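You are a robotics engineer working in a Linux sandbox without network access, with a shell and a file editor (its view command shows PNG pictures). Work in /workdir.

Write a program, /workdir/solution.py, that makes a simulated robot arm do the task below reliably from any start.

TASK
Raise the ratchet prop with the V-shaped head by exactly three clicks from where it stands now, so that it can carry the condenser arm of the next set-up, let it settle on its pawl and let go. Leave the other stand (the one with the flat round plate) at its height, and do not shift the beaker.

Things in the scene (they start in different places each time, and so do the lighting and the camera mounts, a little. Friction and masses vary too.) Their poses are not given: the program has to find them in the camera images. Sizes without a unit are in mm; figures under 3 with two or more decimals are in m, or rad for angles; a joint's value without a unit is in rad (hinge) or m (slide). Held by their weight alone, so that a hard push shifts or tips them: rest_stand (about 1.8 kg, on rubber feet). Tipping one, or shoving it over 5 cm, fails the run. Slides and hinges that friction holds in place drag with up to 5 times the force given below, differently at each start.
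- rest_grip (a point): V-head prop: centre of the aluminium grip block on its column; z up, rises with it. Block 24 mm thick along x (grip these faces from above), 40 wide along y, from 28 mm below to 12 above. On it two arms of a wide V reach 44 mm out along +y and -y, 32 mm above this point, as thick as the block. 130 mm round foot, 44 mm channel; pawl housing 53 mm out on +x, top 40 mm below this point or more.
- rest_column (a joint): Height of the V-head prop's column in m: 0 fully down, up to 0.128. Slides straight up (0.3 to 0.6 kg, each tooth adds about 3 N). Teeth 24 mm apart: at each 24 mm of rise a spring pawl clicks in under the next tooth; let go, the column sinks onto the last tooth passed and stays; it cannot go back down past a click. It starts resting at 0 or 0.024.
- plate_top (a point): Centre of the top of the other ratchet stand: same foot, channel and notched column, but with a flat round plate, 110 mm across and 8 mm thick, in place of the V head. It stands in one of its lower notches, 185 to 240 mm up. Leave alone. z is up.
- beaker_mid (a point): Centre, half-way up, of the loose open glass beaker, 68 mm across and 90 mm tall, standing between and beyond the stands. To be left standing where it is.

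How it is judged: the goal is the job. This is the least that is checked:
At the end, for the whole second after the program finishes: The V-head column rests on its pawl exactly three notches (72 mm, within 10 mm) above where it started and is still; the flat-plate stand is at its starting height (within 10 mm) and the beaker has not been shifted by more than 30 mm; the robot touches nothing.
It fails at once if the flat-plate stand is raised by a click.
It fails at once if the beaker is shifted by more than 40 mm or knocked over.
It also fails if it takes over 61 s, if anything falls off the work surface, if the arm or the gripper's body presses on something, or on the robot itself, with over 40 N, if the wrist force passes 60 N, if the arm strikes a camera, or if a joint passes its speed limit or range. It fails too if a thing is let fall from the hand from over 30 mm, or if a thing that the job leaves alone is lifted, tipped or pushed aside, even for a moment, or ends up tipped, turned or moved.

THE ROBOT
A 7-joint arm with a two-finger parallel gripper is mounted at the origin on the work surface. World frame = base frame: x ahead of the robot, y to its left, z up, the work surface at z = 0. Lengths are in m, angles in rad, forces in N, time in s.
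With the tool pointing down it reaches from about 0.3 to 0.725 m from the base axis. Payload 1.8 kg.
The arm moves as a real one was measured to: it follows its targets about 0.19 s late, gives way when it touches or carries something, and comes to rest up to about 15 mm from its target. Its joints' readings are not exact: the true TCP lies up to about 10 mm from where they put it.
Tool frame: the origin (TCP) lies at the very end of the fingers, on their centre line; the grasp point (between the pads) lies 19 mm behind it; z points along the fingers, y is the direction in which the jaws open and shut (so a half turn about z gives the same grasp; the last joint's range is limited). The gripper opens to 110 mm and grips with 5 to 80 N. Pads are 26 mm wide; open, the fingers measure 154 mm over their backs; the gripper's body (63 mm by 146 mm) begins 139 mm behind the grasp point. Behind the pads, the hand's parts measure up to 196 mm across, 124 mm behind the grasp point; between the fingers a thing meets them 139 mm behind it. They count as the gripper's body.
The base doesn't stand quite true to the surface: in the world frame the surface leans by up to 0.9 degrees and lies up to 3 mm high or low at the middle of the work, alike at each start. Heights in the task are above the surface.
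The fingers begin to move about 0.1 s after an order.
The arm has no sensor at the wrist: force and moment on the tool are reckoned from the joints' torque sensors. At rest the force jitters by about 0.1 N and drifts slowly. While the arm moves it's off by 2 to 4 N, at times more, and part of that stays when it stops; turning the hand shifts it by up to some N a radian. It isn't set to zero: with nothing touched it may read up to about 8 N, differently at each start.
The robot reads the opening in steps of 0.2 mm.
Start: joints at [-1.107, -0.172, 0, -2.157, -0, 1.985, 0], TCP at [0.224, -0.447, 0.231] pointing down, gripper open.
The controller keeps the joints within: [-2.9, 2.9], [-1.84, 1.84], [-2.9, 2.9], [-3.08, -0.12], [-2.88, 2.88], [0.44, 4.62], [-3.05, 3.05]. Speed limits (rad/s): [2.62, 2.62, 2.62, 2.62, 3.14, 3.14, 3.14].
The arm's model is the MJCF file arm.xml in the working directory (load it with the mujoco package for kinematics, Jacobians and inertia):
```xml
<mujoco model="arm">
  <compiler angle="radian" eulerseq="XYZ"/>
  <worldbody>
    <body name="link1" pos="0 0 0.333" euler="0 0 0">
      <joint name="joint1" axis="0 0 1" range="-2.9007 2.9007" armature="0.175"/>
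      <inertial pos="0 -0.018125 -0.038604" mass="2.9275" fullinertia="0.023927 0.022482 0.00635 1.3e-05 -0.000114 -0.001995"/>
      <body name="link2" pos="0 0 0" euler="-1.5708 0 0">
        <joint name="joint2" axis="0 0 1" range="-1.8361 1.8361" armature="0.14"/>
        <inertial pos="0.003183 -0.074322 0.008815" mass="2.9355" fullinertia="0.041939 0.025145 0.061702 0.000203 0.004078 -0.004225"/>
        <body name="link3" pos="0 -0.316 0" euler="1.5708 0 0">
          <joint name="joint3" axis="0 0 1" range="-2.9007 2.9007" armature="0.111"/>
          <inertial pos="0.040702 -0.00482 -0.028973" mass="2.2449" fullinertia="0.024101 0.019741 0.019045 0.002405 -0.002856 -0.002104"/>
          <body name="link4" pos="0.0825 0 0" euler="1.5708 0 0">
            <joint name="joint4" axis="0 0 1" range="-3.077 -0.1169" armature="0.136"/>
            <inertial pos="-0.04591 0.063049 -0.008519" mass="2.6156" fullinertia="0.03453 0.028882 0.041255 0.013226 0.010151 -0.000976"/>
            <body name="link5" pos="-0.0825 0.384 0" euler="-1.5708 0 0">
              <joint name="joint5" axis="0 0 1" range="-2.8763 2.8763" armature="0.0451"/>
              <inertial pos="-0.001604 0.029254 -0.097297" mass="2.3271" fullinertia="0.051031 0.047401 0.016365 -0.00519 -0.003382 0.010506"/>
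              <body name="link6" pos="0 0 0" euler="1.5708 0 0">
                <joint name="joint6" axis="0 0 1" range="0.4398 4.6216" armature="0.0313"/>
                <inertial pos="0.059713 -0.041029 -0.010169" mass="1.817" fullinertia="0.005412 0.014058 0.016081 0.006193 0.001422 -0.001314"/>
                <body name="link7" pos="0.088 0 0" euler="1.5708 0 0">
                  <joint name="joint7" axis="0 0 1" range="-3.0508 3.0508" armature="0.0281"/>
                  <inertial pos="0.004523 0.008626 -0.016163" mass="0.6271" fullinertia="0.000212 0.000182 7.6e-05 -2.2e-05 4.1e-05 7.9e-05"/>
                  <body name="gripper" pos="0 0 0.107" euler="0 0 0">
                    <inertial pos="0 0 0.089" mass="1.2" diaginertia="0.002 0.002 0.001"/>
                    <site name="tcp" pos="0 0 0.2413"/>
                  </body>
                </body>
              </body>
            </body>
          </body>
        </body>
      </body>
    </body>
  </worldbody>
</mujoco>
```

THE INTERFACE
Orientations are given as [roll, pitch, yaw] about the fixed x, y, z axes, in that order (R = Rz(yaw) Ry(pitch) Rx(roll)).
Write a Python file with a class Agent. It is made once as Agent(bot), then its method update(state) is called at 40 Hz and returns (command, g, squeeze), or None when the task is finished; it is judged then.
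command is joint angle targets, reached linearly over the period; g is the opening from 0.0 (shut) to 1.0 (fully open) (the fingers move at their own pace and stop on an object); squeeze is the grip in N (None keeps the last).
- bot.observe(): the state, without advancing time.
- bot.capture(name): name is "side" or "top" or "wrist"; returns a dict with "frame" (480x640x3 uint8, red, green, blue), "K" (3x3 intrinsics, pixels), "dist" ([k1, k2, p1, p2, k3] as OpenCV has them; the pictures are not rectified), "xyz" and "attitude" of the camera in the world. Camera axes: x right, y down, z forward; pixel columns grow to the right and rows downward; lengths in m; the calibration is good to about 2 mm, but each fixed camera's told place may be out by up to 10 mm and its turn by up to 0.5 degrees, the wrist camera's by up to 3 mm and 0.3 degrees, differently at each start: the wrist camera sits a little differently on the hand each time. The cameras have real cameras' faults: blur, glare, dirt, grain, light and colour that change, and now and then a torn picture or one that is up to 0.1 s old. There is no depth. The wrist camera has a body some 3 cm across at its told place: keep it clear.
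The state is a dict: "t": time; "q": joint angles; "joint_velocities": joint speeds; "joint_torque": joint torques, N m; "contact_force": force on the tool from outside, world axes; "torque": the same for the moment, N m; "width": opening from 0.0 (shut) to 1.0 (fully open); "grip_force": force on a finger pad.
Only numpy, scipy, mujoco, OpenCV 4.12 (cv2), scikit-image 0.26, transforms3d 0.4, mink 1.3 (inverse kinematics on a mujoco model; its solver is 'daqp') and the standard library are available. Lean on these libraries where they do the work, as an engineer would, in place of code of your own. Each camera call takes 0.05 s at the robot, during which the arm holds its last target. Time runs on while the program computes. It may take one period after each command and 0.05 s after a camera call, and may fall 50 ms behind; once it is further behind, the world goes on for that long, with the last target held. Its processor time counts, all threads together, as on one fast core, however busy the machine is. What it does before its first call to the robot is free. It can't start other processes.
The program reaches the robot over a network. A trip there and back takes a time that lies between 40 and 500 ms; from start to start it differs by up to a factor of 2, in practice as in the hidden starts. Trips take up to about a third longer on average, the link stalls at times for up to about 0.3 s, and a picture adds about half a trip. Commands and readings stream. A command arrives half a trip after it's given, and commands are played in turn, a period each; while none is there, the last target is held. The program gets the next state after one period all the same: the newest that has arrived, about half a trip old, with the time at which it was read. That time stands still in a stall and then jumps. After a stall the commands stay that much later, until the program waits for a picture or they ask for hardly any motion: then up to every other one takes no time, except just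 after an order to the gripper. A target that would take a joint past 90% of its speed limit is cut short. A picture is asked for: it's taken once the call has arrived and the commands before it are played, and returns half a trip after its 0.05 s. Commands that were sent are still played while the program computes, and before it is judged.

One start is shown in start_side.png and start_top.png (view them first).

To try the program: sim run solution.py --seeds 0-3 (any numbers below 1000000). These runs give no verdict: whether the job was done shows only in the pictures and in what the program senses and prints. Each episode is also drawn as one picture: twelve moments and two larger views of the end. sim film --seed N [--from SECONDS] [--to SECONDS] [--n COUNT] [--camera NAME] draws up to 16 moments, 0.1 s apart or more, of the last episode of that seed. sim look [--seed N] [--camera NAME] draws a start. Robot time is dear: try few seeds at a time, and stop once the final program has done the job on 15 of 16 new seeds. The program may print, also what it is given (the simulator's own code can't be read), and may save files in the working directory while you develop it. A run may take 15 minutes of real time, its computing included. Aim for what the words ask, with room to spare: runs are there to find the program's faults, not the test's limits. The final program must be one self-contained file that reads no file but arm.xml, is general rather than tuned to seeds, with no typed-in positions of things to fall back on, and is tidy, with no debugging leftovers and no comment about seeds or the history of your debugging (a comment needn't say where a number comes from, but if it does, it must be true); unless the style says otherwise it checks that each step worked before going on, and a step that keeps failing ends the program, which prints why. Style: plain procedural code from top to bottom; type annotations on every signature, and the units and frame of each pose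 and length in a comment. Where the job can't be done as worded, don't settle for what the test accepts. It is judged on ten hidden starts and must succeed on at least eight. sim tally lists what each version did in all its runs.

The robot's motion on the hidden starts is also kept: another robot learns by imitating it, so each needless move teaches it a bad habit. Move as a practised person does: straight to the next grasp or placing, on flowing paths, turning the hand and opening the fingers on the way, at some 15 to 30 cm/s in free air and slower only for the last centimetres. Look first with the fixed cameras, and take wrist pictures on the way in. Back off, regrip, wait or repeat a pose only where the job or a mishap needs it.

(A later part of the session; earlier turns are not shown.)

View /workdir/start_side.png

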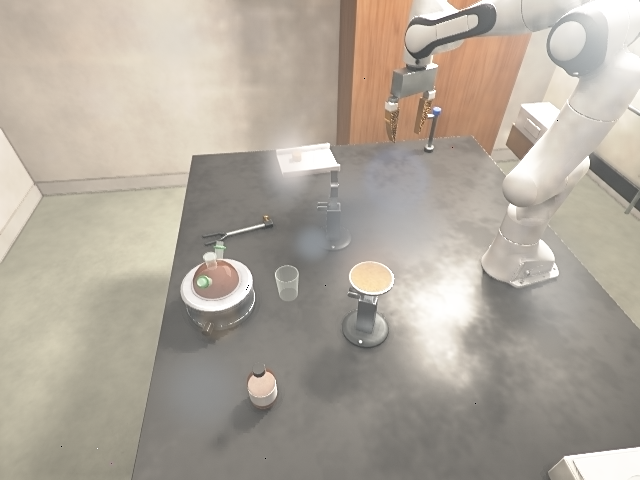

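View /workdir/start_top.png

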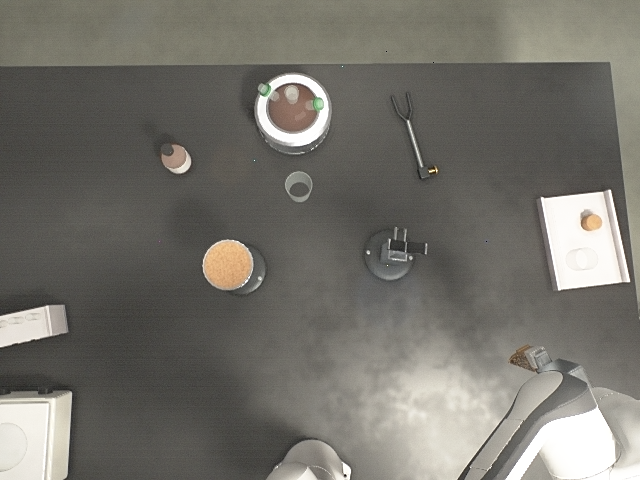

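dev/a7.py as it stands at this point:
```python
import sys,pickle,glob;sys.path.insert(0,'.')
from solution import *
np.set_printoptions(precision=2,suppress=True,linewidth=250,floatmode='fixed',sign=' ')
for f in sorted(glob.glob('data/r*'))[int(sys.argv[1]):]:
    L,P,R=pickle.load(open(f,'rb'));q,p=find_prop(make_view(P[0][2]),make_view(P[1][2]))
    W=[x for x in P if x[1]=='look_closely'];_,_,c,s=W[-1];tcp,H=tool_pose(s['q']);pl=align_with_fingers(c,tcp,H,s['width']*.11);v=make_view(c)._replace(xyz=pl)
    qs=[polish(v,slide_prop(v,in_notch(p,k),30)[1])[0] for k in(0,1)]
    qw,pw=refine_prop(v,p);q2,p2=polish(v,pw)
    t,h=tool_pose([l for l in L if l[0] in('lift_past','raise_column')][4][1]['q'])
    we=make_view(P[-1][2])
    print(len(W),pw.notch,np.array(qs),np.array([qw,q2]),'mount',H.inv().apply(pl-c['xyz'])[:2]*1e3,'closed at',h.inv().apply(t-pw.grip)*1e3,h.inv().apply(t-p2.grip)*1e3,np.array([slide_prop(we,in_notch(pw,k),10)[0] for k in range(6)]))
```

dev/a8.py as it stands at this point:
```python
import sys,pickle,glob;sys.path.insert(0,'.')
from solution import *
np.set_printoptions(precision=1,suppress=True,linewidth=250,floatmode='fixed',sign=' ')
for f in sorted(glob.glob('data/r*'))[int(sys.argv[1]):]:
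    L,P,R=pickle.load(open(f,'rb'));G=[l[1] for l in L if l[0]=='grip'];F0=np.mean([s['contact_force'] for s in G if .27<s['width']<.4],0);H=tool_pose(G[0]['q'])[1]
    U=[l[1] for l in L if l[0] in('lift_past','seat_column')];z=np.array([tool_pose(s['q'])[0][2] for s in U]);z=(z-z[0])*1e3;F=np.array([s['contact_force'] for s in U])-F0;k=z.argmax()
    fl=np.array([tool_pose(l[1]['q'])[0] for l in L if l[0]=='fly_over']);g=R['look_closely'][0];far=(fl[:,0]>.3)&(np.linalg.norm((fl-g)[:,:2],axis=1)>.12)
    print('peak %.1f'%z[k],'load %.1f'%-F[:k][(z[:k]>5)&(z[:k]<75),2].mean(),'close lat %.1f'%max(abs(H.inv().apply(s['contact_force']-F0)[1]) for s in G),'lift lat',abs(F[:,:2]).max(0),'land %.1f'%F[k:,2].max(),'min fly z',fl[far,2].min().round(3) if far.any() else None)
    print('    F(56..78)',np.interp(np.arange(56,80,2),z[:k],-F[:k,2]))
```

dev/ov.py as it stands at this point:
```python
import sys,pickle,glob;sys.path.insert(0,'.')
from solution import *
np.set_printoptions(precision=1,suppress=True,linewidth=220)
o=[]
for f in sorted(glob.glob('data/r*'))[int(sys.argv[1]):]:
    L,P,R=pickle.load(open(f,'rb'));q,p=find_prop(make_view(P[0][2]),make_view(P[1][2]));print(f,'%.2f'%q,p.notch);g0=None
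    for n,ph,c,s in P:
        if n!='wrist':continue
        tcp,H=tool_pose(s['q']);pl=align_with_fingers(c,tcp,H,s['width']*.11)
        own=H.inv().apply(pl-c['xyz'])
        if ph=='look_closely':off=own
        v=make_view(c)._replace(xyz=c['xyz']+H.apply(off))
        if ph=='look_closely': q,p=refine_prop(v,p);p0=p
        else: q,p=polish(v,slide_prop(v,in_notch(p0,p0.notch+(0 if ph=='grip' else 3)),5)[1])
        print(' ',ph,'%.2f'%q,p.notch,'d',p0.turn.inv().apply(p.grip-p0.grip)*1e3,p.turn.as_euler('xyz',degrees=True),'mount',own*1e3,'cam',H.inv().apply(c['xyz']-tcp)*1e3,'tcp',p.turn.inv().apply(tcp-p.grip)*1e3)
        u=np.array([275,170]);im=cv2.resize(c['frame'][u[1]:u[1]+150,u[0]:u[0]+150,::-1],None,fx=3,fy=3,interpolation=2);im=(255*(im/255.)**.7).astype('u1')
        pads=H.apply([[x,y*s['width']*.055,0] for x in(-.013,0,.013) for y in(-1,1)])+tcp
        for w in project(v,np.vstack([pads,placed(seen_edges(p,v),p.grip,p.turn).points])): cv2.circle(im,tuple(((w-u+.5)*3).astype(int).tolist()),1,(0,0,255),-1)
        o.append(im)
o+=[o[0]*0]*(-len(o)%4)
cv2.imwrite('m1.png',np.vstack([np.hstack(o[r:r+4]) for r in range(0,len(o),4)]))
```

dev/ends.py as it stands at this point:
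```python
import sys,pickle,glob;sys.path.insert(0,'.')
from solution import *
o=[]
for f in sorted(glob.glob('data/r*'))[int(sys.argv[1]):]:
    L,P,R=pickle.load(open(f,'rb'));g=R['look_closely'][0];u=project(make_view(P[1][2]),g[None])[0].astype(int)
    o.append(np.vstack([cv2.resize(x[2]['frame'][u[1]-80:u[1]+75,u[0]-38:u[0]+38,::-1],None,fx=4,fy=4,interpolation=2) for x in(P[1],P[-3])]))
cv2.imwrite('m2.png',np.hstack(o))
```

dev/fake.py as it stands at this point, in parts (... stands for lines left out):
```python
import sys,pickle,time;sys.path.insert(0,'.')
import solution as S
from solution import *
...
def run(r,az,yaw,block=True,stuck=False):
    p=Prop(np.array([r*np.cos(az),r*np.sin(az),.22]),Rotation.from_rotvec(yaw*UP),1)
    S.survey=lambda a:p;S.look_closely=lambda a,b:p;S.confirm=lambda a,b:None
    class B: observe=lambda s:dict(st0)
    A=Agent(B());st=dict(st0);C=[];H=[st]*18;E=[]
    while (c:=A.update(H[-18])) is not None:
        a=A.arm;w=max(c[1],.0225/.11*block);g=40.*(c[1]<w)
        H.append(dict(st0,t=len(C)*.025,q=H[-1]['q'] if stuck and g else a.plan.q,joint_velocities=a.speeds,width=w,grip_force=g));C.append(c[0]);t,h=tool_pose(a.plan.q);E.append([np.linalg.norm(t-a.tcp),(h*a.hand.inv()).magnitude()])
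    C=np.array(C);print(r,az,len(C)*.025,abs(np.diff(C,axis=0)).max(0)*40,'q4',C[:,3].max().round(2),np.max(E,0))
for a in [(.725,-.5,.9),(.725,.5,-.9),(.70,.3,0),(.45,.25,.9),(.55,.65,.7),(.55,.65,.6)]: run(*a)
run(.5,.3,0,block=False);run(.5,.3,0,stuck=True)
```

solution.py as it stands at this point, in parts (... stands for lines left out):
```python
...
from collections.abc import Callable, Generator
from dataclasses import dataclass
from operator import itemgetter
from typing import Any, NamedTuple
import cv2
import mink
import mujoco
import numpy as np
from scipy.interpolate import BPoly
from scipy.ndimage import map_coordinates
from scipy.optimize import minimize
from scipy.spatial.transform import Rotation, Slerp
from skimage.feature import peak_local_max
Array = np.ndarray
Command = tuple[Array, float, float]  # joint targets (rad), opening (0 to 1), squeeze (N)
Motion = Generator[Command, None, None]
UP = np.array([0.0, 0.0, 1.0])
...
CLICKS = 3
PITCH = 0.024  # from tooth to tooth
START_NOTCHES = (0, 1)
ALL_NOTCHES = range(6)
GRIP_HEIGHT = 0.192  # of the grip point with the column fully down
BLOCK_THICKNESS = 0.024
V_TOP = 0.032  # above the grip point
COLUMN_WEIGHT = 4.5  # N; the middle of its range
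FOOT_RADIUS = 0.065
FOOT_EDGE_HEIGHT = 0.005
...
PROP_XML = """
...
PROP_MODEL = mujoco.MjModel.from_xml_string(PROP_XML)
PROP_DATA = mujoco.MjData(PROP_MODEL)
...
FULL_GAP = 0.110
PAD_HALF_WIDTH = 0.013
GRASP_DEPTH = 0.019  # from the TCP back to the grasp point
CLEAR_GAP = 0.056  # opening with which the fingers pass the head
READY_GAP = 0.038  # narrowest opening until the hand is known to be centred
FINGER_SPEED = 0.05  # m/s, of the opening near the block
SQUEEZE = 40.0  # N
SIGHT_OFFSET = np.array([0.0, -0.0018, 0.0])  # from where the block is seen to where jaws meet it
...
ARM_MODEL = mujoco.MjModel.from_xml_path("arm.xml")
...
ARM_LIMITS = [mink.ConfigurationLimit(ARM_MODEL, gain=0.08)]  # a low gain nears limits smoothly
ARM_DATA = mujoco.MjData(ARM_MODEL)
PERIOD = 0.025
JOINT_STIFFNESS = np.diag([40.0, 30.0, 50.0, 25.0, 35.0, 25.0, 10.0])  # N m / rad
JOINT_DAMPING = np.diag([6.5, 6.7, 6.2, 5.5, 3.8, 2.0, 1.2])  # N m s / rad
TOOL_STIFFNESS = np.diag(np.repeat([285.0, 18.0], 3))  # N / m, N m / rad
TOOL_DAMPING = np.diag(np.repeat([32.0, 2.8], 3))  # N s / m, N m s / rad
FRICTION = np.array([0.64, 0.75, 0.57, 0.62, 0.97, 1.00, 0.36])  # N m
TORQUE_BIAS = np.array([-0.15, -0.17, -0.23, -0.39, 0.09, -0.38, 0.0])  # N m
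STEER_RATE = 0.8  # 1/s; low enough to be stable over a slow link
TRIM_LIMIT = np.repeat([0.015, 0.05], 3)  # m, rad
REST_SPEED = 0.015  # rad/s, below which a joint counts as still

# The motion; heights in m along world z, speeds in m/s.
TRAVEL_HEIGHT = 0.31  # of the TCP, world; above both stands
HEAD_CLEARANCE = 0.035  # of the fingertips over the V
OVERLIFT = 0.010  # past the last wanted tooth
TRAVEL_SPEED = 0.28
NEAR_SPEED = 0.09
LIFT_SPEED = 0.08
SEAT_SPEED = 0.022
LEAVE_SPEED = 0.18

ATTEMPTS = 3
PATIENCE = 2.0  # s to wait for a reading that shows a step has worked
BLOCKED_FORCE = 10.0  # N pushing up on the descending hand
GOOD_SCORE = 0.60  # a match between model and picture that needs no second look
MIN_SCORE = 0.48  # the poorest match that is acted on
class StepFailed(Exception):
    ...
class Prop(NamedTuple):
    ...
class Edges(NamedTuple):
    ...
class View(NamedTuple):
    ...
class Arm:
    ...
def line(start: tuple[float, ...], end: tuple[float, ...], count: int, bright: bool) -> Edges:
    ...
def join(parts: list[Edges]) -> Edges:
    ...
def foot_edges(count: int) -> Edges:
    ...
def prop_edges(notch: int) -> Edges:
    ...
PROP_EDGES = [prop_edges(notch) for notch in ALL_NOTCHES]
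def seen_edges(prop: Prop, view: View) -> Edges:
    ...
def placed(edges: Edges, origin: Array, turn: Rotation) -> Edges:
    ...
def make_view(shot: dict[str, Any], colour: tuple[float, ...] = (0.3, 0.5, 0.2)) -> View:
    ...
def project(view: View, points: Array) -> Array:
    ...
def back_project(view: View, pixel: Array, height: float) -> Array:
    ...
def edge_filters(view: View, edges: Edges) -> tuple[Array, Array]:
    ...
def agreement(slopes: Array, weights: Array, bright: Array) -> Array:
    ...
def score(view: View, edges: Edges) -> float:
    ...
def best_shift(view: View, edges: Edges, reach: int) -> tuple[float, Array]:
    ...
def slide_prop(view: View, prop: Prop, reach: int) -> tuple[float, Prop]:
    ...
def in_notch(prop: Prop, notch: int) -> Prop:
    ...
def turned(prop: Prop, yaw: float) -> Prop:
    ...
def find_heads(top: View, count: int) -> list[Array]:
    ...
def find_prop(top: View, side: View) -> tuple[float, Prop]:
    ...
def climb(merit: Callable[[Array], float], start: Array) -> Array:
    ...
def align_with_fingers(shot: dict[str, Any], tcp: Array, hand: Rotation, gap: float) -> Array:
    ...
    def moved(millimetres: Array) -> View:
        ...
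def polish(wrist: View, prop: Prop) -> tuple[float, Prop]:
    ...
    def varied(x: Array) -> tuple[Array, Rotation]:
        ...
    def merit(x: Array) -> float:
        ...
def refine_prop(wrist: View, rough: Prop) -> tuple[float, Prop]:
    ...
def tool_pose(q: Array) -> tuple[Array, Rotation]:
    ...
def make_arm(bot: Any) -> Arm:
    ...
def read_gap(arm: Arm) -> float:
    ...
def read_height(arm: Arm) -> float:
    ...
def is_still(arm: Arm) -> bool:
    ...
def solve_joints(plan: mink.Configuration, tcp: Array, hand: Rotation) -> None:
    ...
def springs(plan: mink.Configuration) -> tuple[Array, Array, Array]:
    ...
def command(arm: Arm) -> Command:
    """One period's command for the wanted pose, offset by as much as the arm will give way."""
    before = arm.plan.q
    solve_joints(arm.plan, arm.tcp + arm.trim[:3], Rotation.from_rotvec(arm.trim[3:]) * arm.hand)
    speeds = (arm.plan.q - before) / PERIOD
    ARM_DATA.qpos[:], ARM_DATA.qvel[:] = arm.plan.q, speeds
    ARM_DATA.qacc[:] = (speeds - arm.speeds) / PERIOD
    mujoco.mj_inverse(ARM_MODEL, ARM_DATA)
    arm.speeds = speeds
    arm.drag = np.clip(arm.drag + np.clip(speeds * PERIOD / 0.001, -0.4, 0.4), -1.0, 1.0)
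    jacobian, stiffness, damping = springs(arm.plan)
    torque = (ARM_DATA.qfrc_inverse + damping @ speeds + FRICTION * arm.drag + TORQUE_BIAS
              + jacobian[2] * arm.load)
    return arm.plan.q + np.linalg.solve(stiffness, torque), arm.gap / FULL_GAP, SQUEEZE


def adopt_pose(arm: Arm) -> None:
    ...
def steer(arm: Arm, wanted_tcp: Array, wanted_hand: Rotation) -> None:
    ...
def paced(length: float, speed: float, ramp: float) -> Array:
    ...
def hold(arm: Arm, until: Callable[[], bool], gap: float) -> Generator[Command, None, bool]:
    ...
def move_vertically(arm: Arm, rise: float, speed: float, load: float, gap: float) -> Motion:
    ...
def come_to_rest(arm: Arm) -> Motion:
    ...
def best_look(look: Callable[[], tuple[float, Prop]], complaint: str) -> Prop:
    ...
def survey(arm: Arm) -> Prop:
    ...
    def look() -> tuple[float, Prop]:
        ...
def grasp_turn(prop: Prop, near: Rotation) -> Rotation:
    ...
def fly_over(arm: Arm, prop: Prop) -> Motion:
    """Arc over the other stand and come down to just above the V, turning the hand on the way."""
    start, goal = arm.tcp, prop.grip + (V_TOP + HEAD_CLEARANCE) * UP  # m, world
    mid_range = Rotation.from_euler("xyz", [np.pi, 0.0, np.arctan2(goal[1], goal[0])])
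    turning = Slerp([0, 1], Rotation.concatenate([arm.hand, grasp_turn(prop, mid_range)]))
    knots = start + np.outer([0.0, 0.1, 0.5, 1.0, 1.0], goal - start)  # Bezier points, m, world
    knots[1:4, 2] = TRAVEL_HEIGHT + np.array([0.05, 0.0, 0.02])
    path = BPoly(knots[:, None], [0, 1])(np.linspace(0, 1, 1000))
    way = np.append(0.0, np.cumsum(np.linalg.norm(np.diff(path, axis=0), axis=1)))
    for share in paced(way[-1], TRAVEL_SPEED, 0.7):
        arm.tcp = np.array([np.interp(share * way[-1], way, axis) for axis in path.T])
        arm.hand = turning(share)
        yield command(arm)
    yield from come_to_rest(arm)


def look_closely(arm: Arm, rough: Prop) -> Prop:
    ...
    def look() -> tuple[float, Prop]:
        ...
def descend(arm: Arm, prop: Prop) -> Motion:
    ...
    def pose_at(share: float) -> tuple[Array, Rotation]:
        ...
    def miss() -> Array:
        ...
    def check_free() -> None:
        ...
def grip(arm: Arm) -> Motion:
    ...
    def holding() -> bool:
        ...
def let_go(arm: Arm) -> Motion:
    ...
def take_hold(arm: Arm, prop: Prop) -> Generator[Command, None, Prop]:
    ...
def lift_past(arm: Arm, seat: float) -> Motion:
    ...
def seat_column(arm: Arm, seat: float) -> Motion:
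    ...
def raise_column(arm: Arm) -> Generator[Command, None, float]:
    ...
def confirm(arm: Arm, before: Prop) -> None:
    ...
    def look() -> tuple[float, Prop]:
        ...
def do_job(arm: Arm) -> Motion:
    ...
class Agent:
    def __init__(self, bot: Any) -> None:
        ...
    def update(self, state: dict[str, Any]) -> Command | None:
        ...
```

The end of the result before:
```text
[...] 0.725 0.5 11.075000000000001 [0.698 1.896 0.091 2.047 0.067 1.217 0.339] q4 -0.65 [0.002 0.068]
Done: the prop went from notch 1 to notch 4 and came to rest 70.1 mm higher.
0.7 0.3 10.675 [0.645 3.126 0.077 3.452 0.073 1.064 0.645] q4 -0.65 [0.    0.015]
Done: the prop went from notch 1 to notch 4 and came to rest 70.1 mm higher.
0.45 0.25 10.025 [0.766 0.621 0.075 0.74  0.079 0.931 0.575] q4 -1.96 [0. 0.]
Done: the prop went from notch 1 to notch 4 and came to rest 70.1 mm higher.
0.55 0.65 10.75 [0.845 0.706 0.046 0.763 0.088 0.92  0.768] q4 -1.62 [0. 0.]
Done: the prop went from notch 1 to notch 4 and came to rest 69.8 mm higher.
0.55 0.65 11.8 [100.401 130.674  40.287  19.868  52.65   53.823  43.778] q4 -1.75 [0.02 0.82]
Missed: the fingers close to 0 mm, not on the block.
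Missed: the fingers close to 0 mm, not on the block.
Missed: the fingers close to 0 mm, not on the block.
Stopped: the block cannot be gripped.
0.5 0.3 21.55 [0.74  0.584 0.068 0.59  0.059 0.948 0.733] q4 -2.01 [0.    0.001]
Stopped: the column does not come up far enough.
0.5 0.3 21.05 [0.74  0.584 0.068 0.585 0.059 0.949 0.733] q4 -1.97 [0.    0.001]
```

```bash
cd /workdir; python - <<'E'
s=open('solution.py').read()
def rep(a,b):
    global s
    assert s.count(a)==1,a
    s=s.replace(a,b)
rep('''    mid_range = Rotation.from_euler("xyz", [np.pi, 0.0, np.arctan2(goal[1], goal[0])])
    turning = Slerp([0, 1], Rotation.concatenate([arm.hand, grasp_turn(prop, mid_range)]))
''','''    first_hand = arm.hand
    # The hand turns with the base, and by at most a quarter turn more or less at its last joint.
    swing = np.arctan2(goal[1], goal[0]) - np.arctan2(start[1], start[0])  # rad about world z
    swung = Rotation.from_rotvec(swing * UP) * first_hand
    spin = swing + (grasp_turn(prop, swung) * swung.inv()).as_rotvec()[2]
''')
rep('''        arm.hand = turning(share)
''','''        arm.hand = Rotation.from_rotvec(share * spin * UP) * first_hand
''')
rep('gain=0.08','gain=0.04');rep('LEAVE_SPEED = 0.18','LEAVE_SPEED = 0.15')
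open('solution.py','w').write(s)
t=open('dev/fake.py').read()
t+='''for r in (.42,.6,.68,.715):
  for az in(-.7,-.2,.25,.7):
    for y in(-.95,0,.6,.95): run(r,az,y)
'''
open('dev/fake.py','w').write(t)
E
python dev/fake.py > /tmp/o; grep -c Done /tmp/o; grep -v Done /tmp/o
```

```text
70
0.725 -0.5 9.55 [0.537 6.764 0.085 9.463 0.094 3.642 0.45 ] q4 -0.73 [0.002 0.071]
0.725 0.5 11.175 [0.697 5.525 0.092 7.439 0.069 2.572 0.336] q4 -0.73 [0.002 0.071]
0.7 0.3 10.775 [0.639 0.939 0.077 1.309 0.114 0.958 0.641] q4 -0.73 [0.001 0.022]
0.45 0.25 10.125 [0.773 0.622 0.076 0.672 0.113 0.869 0.582] q4 -1.96 [0. 0.]
0.55 0.65 10.850000000000001 [0.844 0.706 0.046 0.707 0.143 0.868 0.768] q4 -1.63 [0. 0.]
0.55 0.65 10.850000000000001 [0.841 0.706 0.064 0.707 0.113 0.868 0.777] q4 -1.63 [0.    0.001]
Missed: the fingers close to 0 mm, not on the block.
Missed: the fingers close to 0 mm, not on the block.
Missed: the fingers close to 0 mm, not on the block.
Stopped: the block cannot be gripped.
0.5 0.3 21.85 [0.737 0.584 0.069 0.538 0.105 0.889 0.742] q4 -2.01 [0.    0.001]
Stopped: the column does not come up far enough.
0.5 0.3 21.150000000000002 [0.737 0.584 0.069 0.534 0.105 0.889 0.742] q4 -1.97 [0.    0.001]
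0.42 -0.7 8.8 [0.615 0.478 0.12  0.675 0.102 0.869 1.568] q4 -2.05 [0.    0.002]
0.42 -0.7 8.8 [0.622 0.479 0.126 0.675 0.101 0.869 1.124] q4 -2.05 [0. 0.]
0.42 -0.7 8.8 [0.62  0.48  0.125 0.675 0.112 0.869 0.578] q4 -2.05 [0. 0.]
0.42 -0.7 8.8 [0.629 0.48  0.111 0.675 0.085 0.869 0.441] q4 -2.05 [0.    0.001]
0.42 -0.2 9.475 [0.694 0.44  0.105 0.675 0.072 0.869 0.691] q4 -2.05 [0.    0.001]
0.42 -0.2 9.475 [0.697 0.44  0.109 0.675 0.134 0.869 0.984] q4 -2.05 [0. 0.]
0.42 -0.2 9.475 [0.703 0.44  0.108 0.675 0.1   0.869 0.621] q4 -2.05 [0. 0.]
0.42 -0.2 9.475 [0.701 0.44  0.084 0.675 0.074 0.869 0.425] q4 -2.05 [0. 0.]
0.42 0.25 10.05 [0.812 0.658 0.087 0.675 0.052 0.869 0.427] q4 -2.05 [0.    0.001]
0.42 0.25 10.05 [0.795 0.657 0.087 0.675 0.097 0.869 0.896] q4 -2.05 [0.    0.001]
0.42 0.25 10.05 [0.798 0.658 0.089 0.675 0.133 0.869 0.739] q4 -2.05 [0. 0.]
0.42 0.25 10.05 [0.804 0.658 0.079 0.675 0.101 0.869 0.586] q4 -2.05 [0. 0.]
0.42 0.7 10.55 [1.004 0.791 0.066 0.675 0.062 0.869 0.435] q4 -2.05 [0.    0.001]
0.42 0.7 10.55 [0.998 0.791 0.066 0.675 0.077 0.869 0.724] q4 -2.05 [0.    0.001]
0.42 0.7 10.55 [0.998 0.791 0.066 0.675 0.103 0.869 0.969] q4 -2.05 [0.    0.001]
0.42 0.7 10.55 [1.    0.79  0.07  0.675 0.137 0.869 0.826] q4 -2.05 [0. 0.]
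0.6 -0.7 8.925 [0.583 0.665 0.085 0.896 0.112 0.882 1.27 ] q4 -1.41 [0.    0.002]
0.6 -0.7 8.925 [0.598 0.665 0.081 0.895 0.1   0.882 1.048] q4 -1.41 [0. 0.]
0.6 -0.7 8.925 [0.593 0.664 0.084 0.894 0.088 0.882 0.43 ] q4 -1.41 [0. 0.]
0.6 -0.7 8.925 [0.591 0.663 0.075 0.894 0.09  0.882 0.345] q4 -1.41 [0. 0.]
0.6 -0.2 9.75 [0.573 0.489 0.068 0.81  0.083 0.882 0.533] q4 -1.41 [0.    0.001]
0.6 -0.2 9.75 [0.587 0.49  0.068 0.81  0.134 0.882 0.831] q4 -1.41 [0. 0.]
0.6 -0.2 9.75 [0.583 0.488 0.059 0.81  0.099 0.882 0.511] q4 -1.41 [0. 0.]
0.6 -0.2 9.75 [0.581 0.488 0.076 0.81  0.091 0.882 0.465] q4 -1.41 [0. 0.]
0.6 0.25 10.450000000000001 [0.666 0.629 0.078 0.81  0.068 0.882 0.34 ] q4 -1.41 [0.    0.001]
0.6 0.25 10.450000000000001 [0.665 0.636 0.063 0.81  0.109 0.882 0.682] q4 -1.41 [0.    0.001]
0.6 0.25 10.450000000000001 [0.674 0.633 0.051 0.81  0.133 0.882 0.623] q4 -1.41 [0. 0.]
0.6 0.25 10.450000000000001 [0.673 0.631 0.057 0.81  0.103 0.882 0.487] q4 -1.41 [0. 0.]
0.6 0.7 11.05 [0.84  0.731 0.08  0.904 0.053 0.882 0.376] q4 -1.41 [0. 0.]
0.6 0.7 11.05 [0.835 0.736 0.066 0.908 0.086 0.882 0.555] q4 -1.41 [0.    0.001]
0.6 0.7 11.05 [0.835 0.742 0.059 0.928 0.114 0.882 0.732] q4 -1.41 [0.    0.001]
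0.6 0.7 11.05 [0.837 0.737 0.051 0.911 0.139 0.882 0.688] q4 -1.41 [0. 0.]
0.68 -0.7 9.1 [0.497 0.753 0.071 1.182 0.114 0.935 1.082] q4 -0.86 [0.    0.001]
0.68 -0.7 9.1 [0.508 0.75  0.067 1.182 0.1   0.935 0.898] q4 -0.86 [0. 0.]
0.68 -0.7 9.1 [0.505 0.748 0.065 1.182 0.071 0.935 0.365] q4 -0.86 [0. 0.]
0.68 -0.7 9.1 [0.504 0.748 0.068 1.182 0.079 0.935 0.3  ] q4 -0.86 [0. 0.]
0.68 -0.2 9.925 [0.567 0.688 0.069 1.182 0.086 0.935 0.525] q4 -0.86 [0.    0.001]
0.68 -0.2 9.925 [0.575 0.689 0.053 1.182 0.132 0.935 0.792] q4 -0.86 [0. 0.]
0.68 -0.2 9.925 [0.573 0.687 0.054 1.182 0.097 0.935 0.488] q4 -0.86 [0. 0.]
0.68 -0.2 9.925 [0.571 0.686 0.06  1.182 0.083 0.935 0.346] q4 -0.86 [0. 0.]
0.68 0.25 10.65 [0.671 0.757 0.091 1.182 0.072 0.935 0.348] q4 -0.86 [0.    0.001]
0.68 0.25 10.65 [0.632 0.761 0.074 1.182 0.114 0.935 0.667] q4 -0.86 [0.    0.001]
0.68 0.25 10.65 [0.644 0.759 0.05  1.182 0.13  0.935 0.597] q4 -0.86 [0. 0.]
0.68 0.25 10.65 [0.643 0.758 0.06  1.182 0.106 0.935 0.471] q4 -0.86 [0. 0.]
0.68 0.7 11.275 [0.799 0.849 0.086 1.182 0.058 0.935 0.363] q4 -0.86 [0.    0.001]
0.68 0.7 11.275 [0.811 0.851 0.076 1.182 0.09  0.935 0.546] q4 -0.86 [0.    0.001]
0.68 0.7 11.275 [0.794 0.854 0.069 1.182 0.117 0.935 0.713] q4 -0.86 [0.    0.001]
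0.68 0.7 11.275 [0.796 0.852 0.054 1.182 0.136 0.935 0.656] q4 -0.86 [0. 0.]
0.715 -0.7 9.225 [0.466 0.971 0.063 1.489 0.116 1.009 1.024] q4 -0.73 [0.001 0.05 ]
0.715 -0.7 9.225 [0.477 0.966 0.061 1.489 0.102 1.009 0.839] q4 -0.73 [0.001 0.05 ]
0.715 -0.7 9.225 [0.473 0.963 0.057 1.489 0.066 1.009 0.341] q4 -0.73 [0.001 0.05 ]
0.715 -0.7 9.225 [0.473 0.963 0.066 1.489 0.075 1.009 0.296] q4 -0.73 [0.001 0.05 ]
0.715 -0.2 10.025 [0.562 0.874 0.073 1.489 0.087 1.009 0.515] q4 -0.73 [0.001 0.05 ]
0.715 -0.2 10.025 [0.57  0.878 0.052 1.489 0.131 1.009 0.778] q4 -0.73 [0.001 0.05 ]
0.715 -0.2 10.025 [0.567 0.874 0.053 1.489 0.097 1.009 0.479] q4 -0.73 [0.001 0.05 ]
0.715 -0.2 10.025 [0.566 0.872 0.061 1.489 0.074 1.009 0.314] q4 -0.73 [0.001 0.05 ]
0.715 0.25 10.775 [0.663 0.916 0.092 1.489 0.071 1.009 0.349] q4 -0.73 [0.001 0.05 ]
0.715 0.25 10.775 [0.623 0.921 0.077 1.489 0.116 1.009 0.652] q4 -0.73 [0.001 0.05 ]
0.715 0.25 10.775 [0.634 0.919 0.05  1.489 0.129 1.009 0.588] q4 -0.73 [0.001 0.05 ]
0.715 0.25 10.775 [0.633 0.917 0.059 1.489 0.108 1.009 0.466] q4 -0.73 [0.001 0.05 ]
0.715 0.7 11.4 [0.784 1.008 0.088 1.489 0.056 1.009 0.359] q4 -0.73 [0.001 0.05 ]
0.715 0.7 11.4 [0.821 1.011 0.08  1.489 0.091 1.009 0.538] q4 -0.73 [0.001 0.05 ]
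0.715 0.7 11.4 [0.779 1.014 0.073 1.489 0.12  1.009 0.701] q4 -0.73 [0.001 0.05 ]
0.715 0.7 11.4 [0.782 1.012 0.056 1.489 0.135 1.009 0.646] q4 -0.73 [0.001 0.05 ]
```

```bash
cd /workdir; python - <<'E'
t=open('dev/fake.py').read()
t=t[:t.index('for a in [(')]+"    k=abs(np.diff(C,axis=0)).max(1).argmax();print(k,C[k-14:k+8,3],np.array([h['q'][3] for h in H[18:]])[k-14:k+8],np.array([tool_pose(h['q'])[0][2] for h in H[18:]])[k-14:k+8],sep='\\n')\nrun(.725,-.5,.9)"
exec(t)
E
```

```text
Done: the prop went from notch 1 to notch 4 and came to rest 70.0 mm higher.
0.725 -0.5 9.55 [0.537 6.764 0.085 9.463 0.094 3.642 0.45 ] q4 -0.73 [0.002 0.071]
86
[-0.837 -0.862 -0.85  -0.838 -0.828 -0.819 -0.81  -0.803 -0.796 -0.79  -0.785 -0.78  -0.777 -0.773 -0.814 -1.05  -0.902 -0.907 -0.914 -0.923 -0.92  -0.919]
[-1.1   -1.073 -1.048 -1.024 -1.003 -0.983 -0.965 -0.948 -0.932 -0.918 -0.905 -0.893 -0.882 -0.871 -0.864 -0.868 -0.871 -0.874 -0.877 -0.878 -0.879 -0.879]
[0.311 0.31  0.309 0.307 0.306 0.305 0.303 0.302 0.3   0.298 0.297 0.295 0.293 0.292 0.29  0.289 0.288 0.288 0.287 0.287 0.287 0.287]
```

```bash
cd /workdir; python - <<'E'
s=open('solution.py').read()
def rep(a,b):
    global s
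    assert s.count(a)==1,a
    s=s.replace(a,b)
rep('ARM_DATA.qacc[:] = (speeds - arm.speeds) / PERIOD','ARM_DATA.qacc[:] = np.clip((speeds - arm.speeds) / PERIOD, -MAX_SPEED_UP, MAX_SPEED_UP)')
rep('STEER_RATE = 0.8','MAX_SPEED_UP = 4.0  # rad/s^2; the most joint acceleration that a command allows for\nSTEER_RATE = 0.8')
open('solution.py','w').write(s)
E
python dev/fake.py | grep -v Done | head -4; awk 'length>100' solution.py; md5sum solution.py; sim run solution.py --seeds 1000-1003
```

```text
0.725 -0.5 9.55 [0.537 3.616 0.085 4.563 0.1   2.064 0.45 ] q4 -0.73 [0.002 0.071]
0.725 0.5 11.175 [0.697 3.695 0.092 3.925 0.074 1.311 0.336] q4 -0.73 [0.002 0.071]
0.7 0.3 10.775 [0.639 0.939 0.077 1.309 0.114 0.958 0.641] q4 -0.73 [0.001 0.022]
0.45 0.25 10.125 [0.773 0.622 0.076 0.672 0.113 0.869 0.582] q4 -1.96 [0. 0.]
9913ee6fd5252e8a20d9f96c24c73a94  solution.py
seed 1000: ran (15.44 s, 0.46 s of it while the program computed)
  peaks (forces smoothed over 0.04 s; joint_speed as a share of its limit): {'wrist_N': 7.46, 'joint_speed': 0.33}
  printed:
    Done: the prop went from notch 1 to notch 4 and came to rest 71.7 mm higher.
seed 1001: ran (13.92 s, 0.38 s of it while the program computed)
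  peaks (forces smoothed over 0.04 s; joint_speed as a share of its limit): {'wrist_N': 8.9, 'joint_speed': 0.28}
  printed:
    Done: the prop went from notch 0 to notch 3 and came to rest 71.7 mm higher.
seed 1002: ran (13.67 s, 0.37 s of it while the program computed)
  peaks (forces smoothed over 0.04 s; joint_speed as a share of its limit): {'wrist_N': 7.63, 'joint_speed': 0.29}
  printed:
    Done: the prop went from notch 1 to notch 4 and came to rest 71.7 mm higher.
seed 1003: ran (15.48 s, 0.44 s of it while the program computed)
  peaks (forces smoothed over 0.04 s; joint_speed as a share of its limit): {'wrist_N': 10.88, 'joint_speed': 0.28}
  printed:
    Done: the prop went from notch 1 to notch 4 and came to rest 71.9 mm higher.
seed 1000 drawn, picture: /workdir/pics/film_16_1000.png
seed 1001 drawn, picture: /workdir/pics/film_16_1001.png
seed 1002 drawn, picture: /workdir/pics/film_16_1002.png
seed 1003 drawn, picture: /workdir/pics/film_16_1003.png
4 run
```

```bash
cd /workdir; for r in 1004-1007 1008-1011 1012-1015; do sim run solution.py --seeds $r > /tmp/o; grep -v drawn /tmp/o; [ $(grep -c Done: /tmp/o) = 4 ] || break; done
python - <<'E'
import cv2,glob,numpy as np
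F=sorted(glob.glob('pics/film_*_10??.png'),key=lambda f:f[-8:])
for n in (0,1):
    o=[]
    for f in F[8*n:8*n+8]:
        a=cv2.imread(f);c=lambda r,k:cv2.resize(a[225*r+20:225*r+195,300*k+70:300*k+235],(330,350),interpolation=2)
        o.append(np.hstack([c(0,0),c(2,3),a[720:1070,160:460]]))
    if len(o)==8: cv2.imwrite(f'm{n+1}.png',np.vstack([np.hstack(o[i:i+2]) for i in range(0,8,2)]))
E
```

View /workdir/m1.png

View /workdir/m2.png

```text
seed 1004: ran (14.26 s, 0.37 s of it while the program computed)
  peaks (forces smoothed over 0.04 s; joint_speed as a share of its limit): {'wrist_N': 7.75, 'joint_speed': 0.35}
  printed:
    Stopped: the wrist camera shows a rise of 4 clicks, not 3.
seed 1005: ran (13.1 s, 0.36 s of it while the program computed)
  peaks (forces smoothed over 0.04 s; joint_speed as a share of its limit): {'wrist_N': 10.69, 'joint_speed': 0.24}
  printed:
    Done: the prop went from notch 0 to notch 3 and came to rest 71.7 mm higher.
seed 1006: ran (15.08 s, 0.33 s of it while the program computed)
  peaks (forces smoothed over 0.04 s; joint_speed as a share of its limit): {'wrist_N': 10.56, 'joint_speed': 0.29}
  printed:
    Done: the prop went from notch 0 to notch 3 and came to rest 71.5 mm higher.
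seed 1007: ran (13.56 s, 0.34 s of it while the program computed)
  peaks (forces smoothed over 0.04 s; joint_speed as a share of its limit): {'wrist_N': 8.91, 'joint_speed': 0.24}
  printed:
    Done: the prop went from notch 0 to notch 3 and came to rest 71.7 mm higher.
4 run
```

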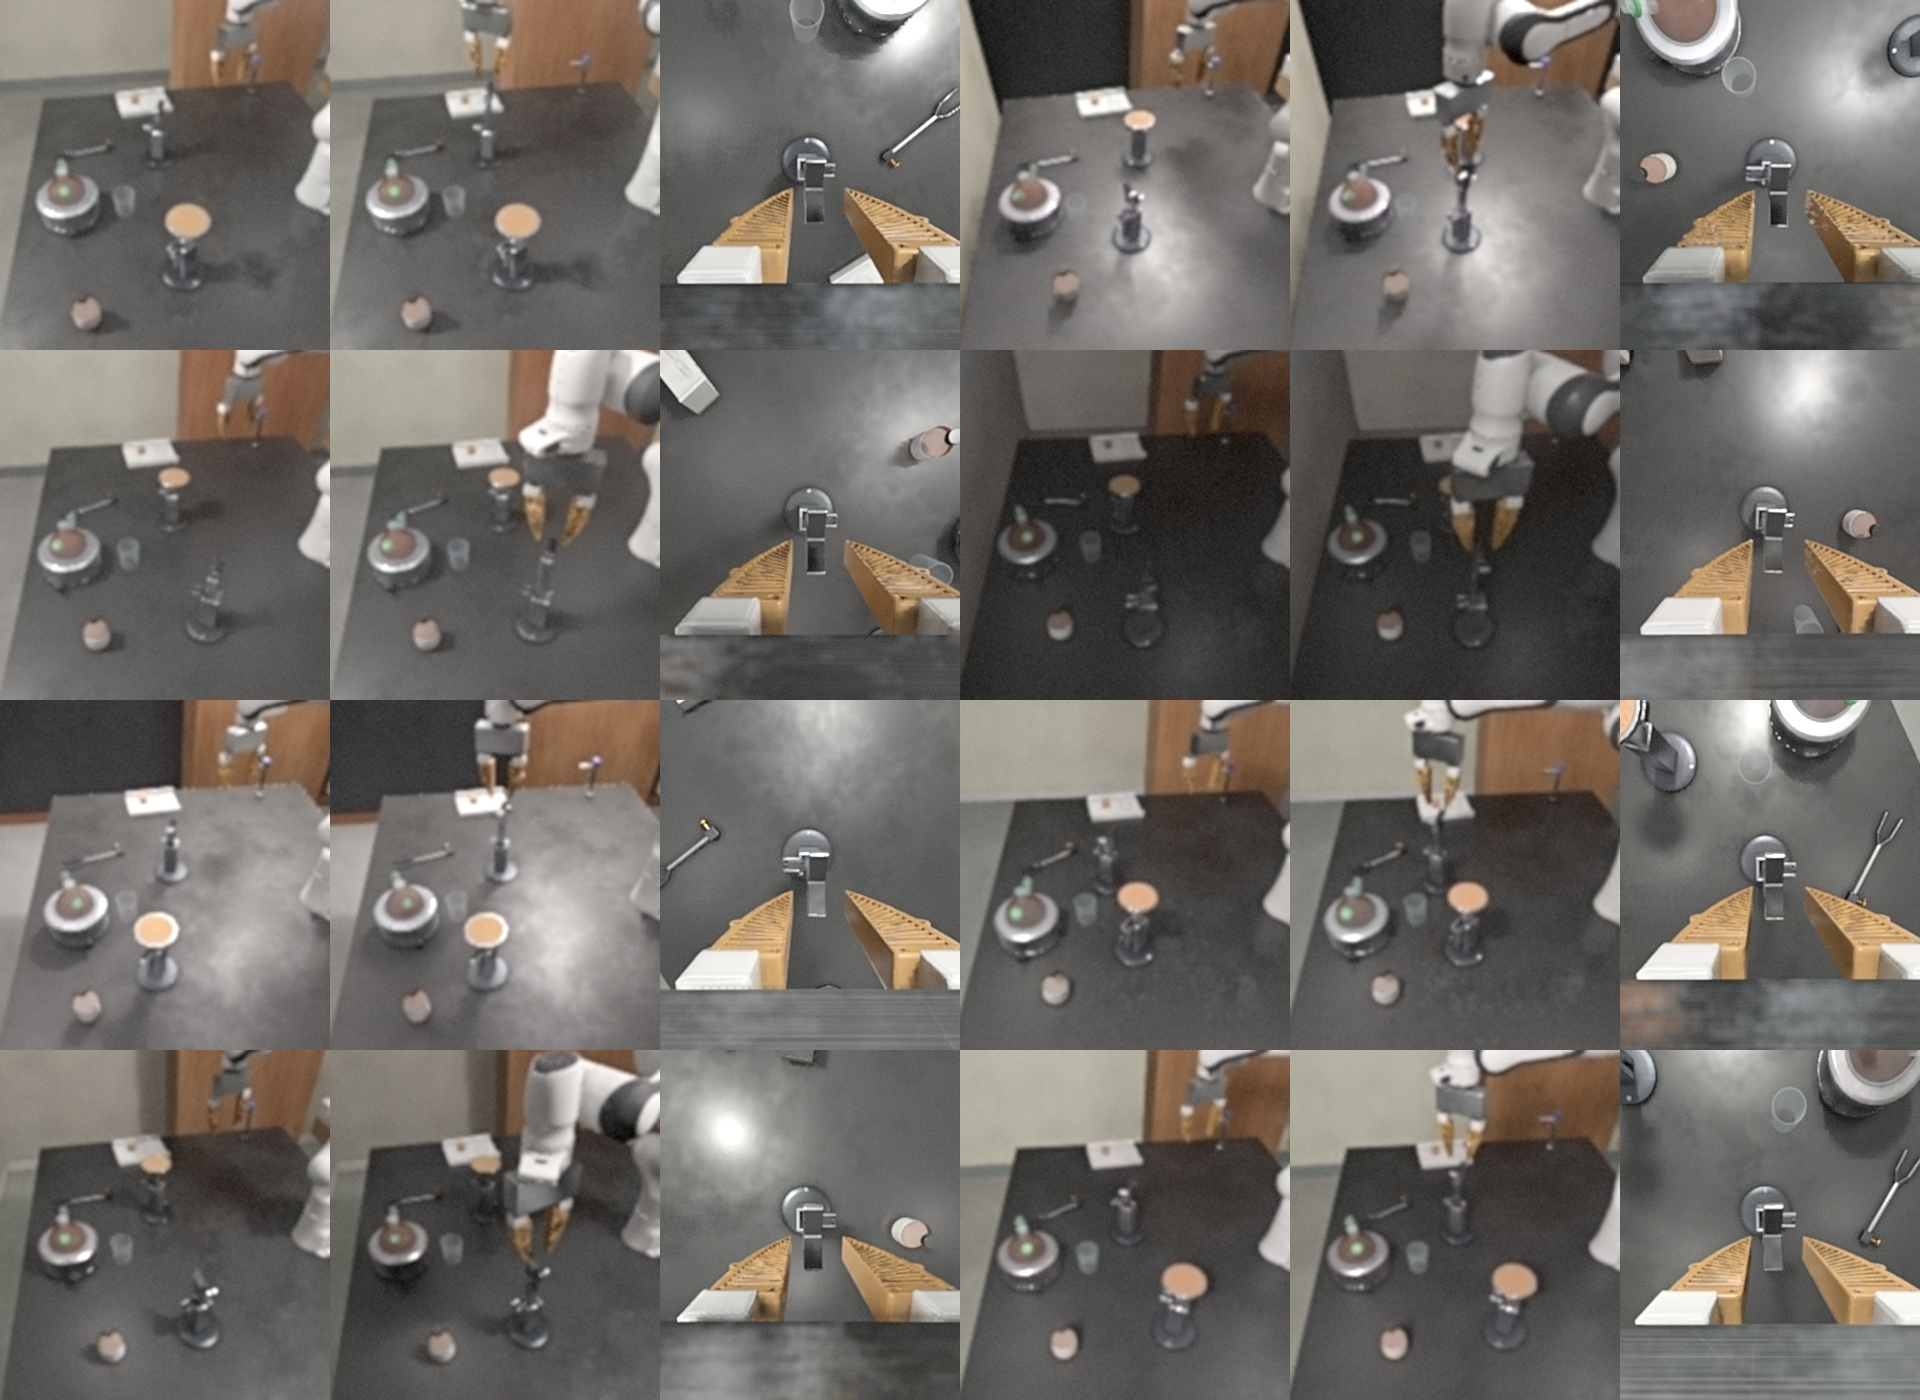

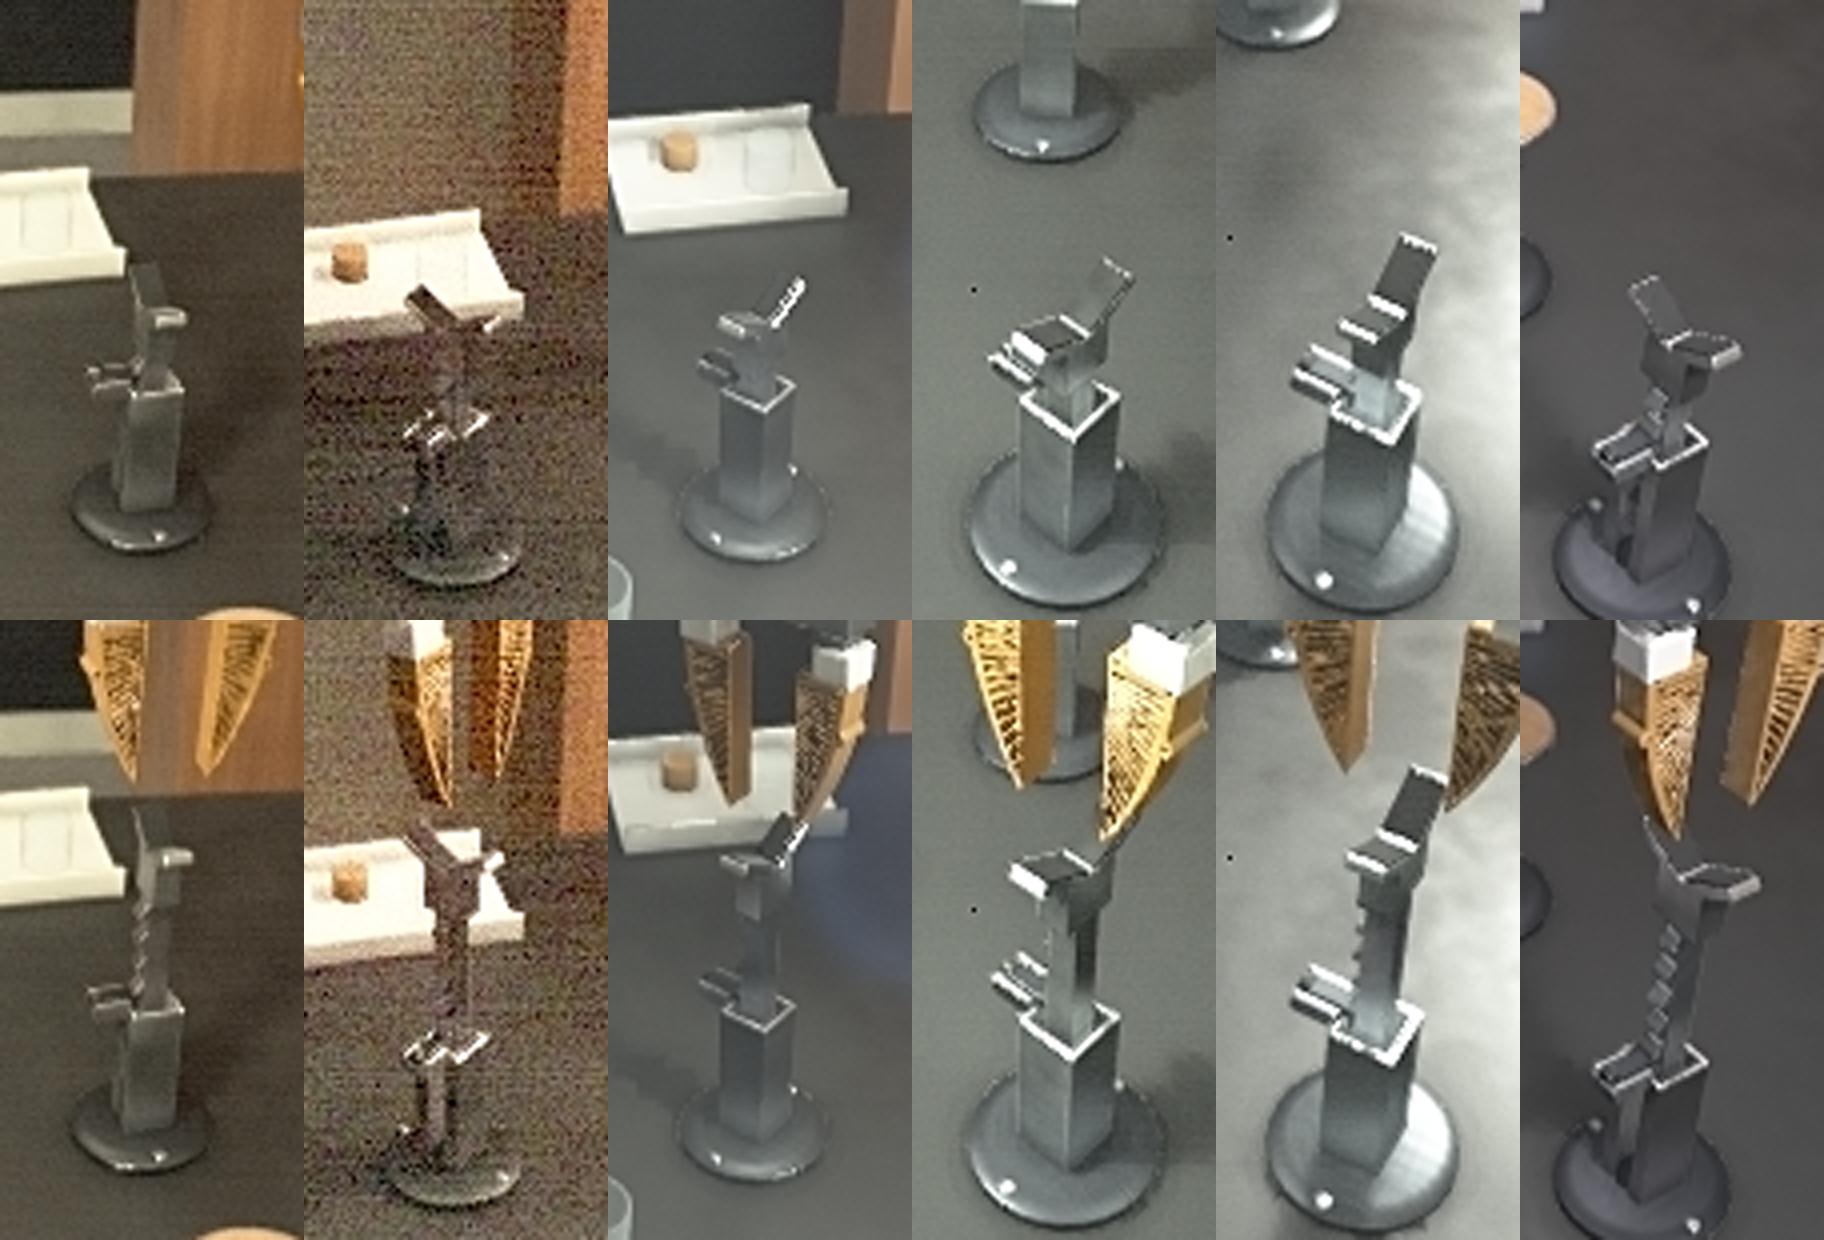

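```bash
cd /workdir; (cat solution.py; echo EXTRA=0; cat dev/tail.py) > dev/run.py; sim run dev/run.py --seeds 1004; python dev/a7.py -1; python dev/a8.py -1; python dev/ov.py -1; python dev/ends.py -3
```

View /workdir/m1.png

View /workdir/m2.png

```text
seed 1004: ran (15.99 s, 0.38 s of it while the program computed)
  peaks (forces smoothed over 0.04 s; joint_speed as a share of its limit): {'wrist_N': 7.72, 'joint_speed': 0.35}
  printed:
    survey [ 0.5151 -0.2234  0.192 ] [  0.   0. -21.] 0
    look_closely [ 0.5199 -0.2224  0.1977] [  0.2   0.8 -20.6] 0
    Stopped: the wrist camera shows a rise of 4 clicks, not 3.
    data/r1799218379444404682.pkl
seed 1004 drawn, picture: /workdir/pics/film_21_1004.png
1 run
1 0 [ 0.77  0.57] [ 0.77  0.78] mount [ 3.16  0.01] closed at [-5.83 -0.97 19.58] [-6.24 -0.77 22.26] [ 0.35  0.38  0.40  0.58  0.59  0.49]
peak 83.6 load 7.4 close lat 6.7 lift lat [ 5.3  2.2] land -0.7 min fly z 0.313
    F(56..78) [ 5.8  7.0  7.8  8.5  8.5  6.4  6.4  6.0  5.1  5.0  5.6  5.4]
data/r1799218379444404682.pkl 0.76 0
  look_closely 0.77 0 d [0. 0. 0.] [  0.2   0.9 -20.6] mount [3.2 0.  0.7] cam [  70.2  -20.4 -221.5] tcp [-3.9  0.8 60.1]
  confirm 0.76 3 d [-0.2 -1.4 75. ] [ -0.    0.5 -21.8] mount [ 4.3 -0.6  1. ] cam [  70.1  -20.2 -220.3] tcp [ 0.8 11.9 60.7]
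  confirm 0.75 3 d [-0.4 -1.4 75.8] [ -0.    0.5 -21.4] mount [ 4.5 -0.3  1. ] cam [  70.1  -20.3 -221.2] tcp [ 1.2 11.9 60.3]
  end 0.75 3 d [-0.4 -1.4 75.5] [ -0.1   0.5 -21.5] mount [ 4.4 -0.1  1. ] cam [  70.1  -20.3 -221.2] tcp [ 1.1 11.9 60.5]
```

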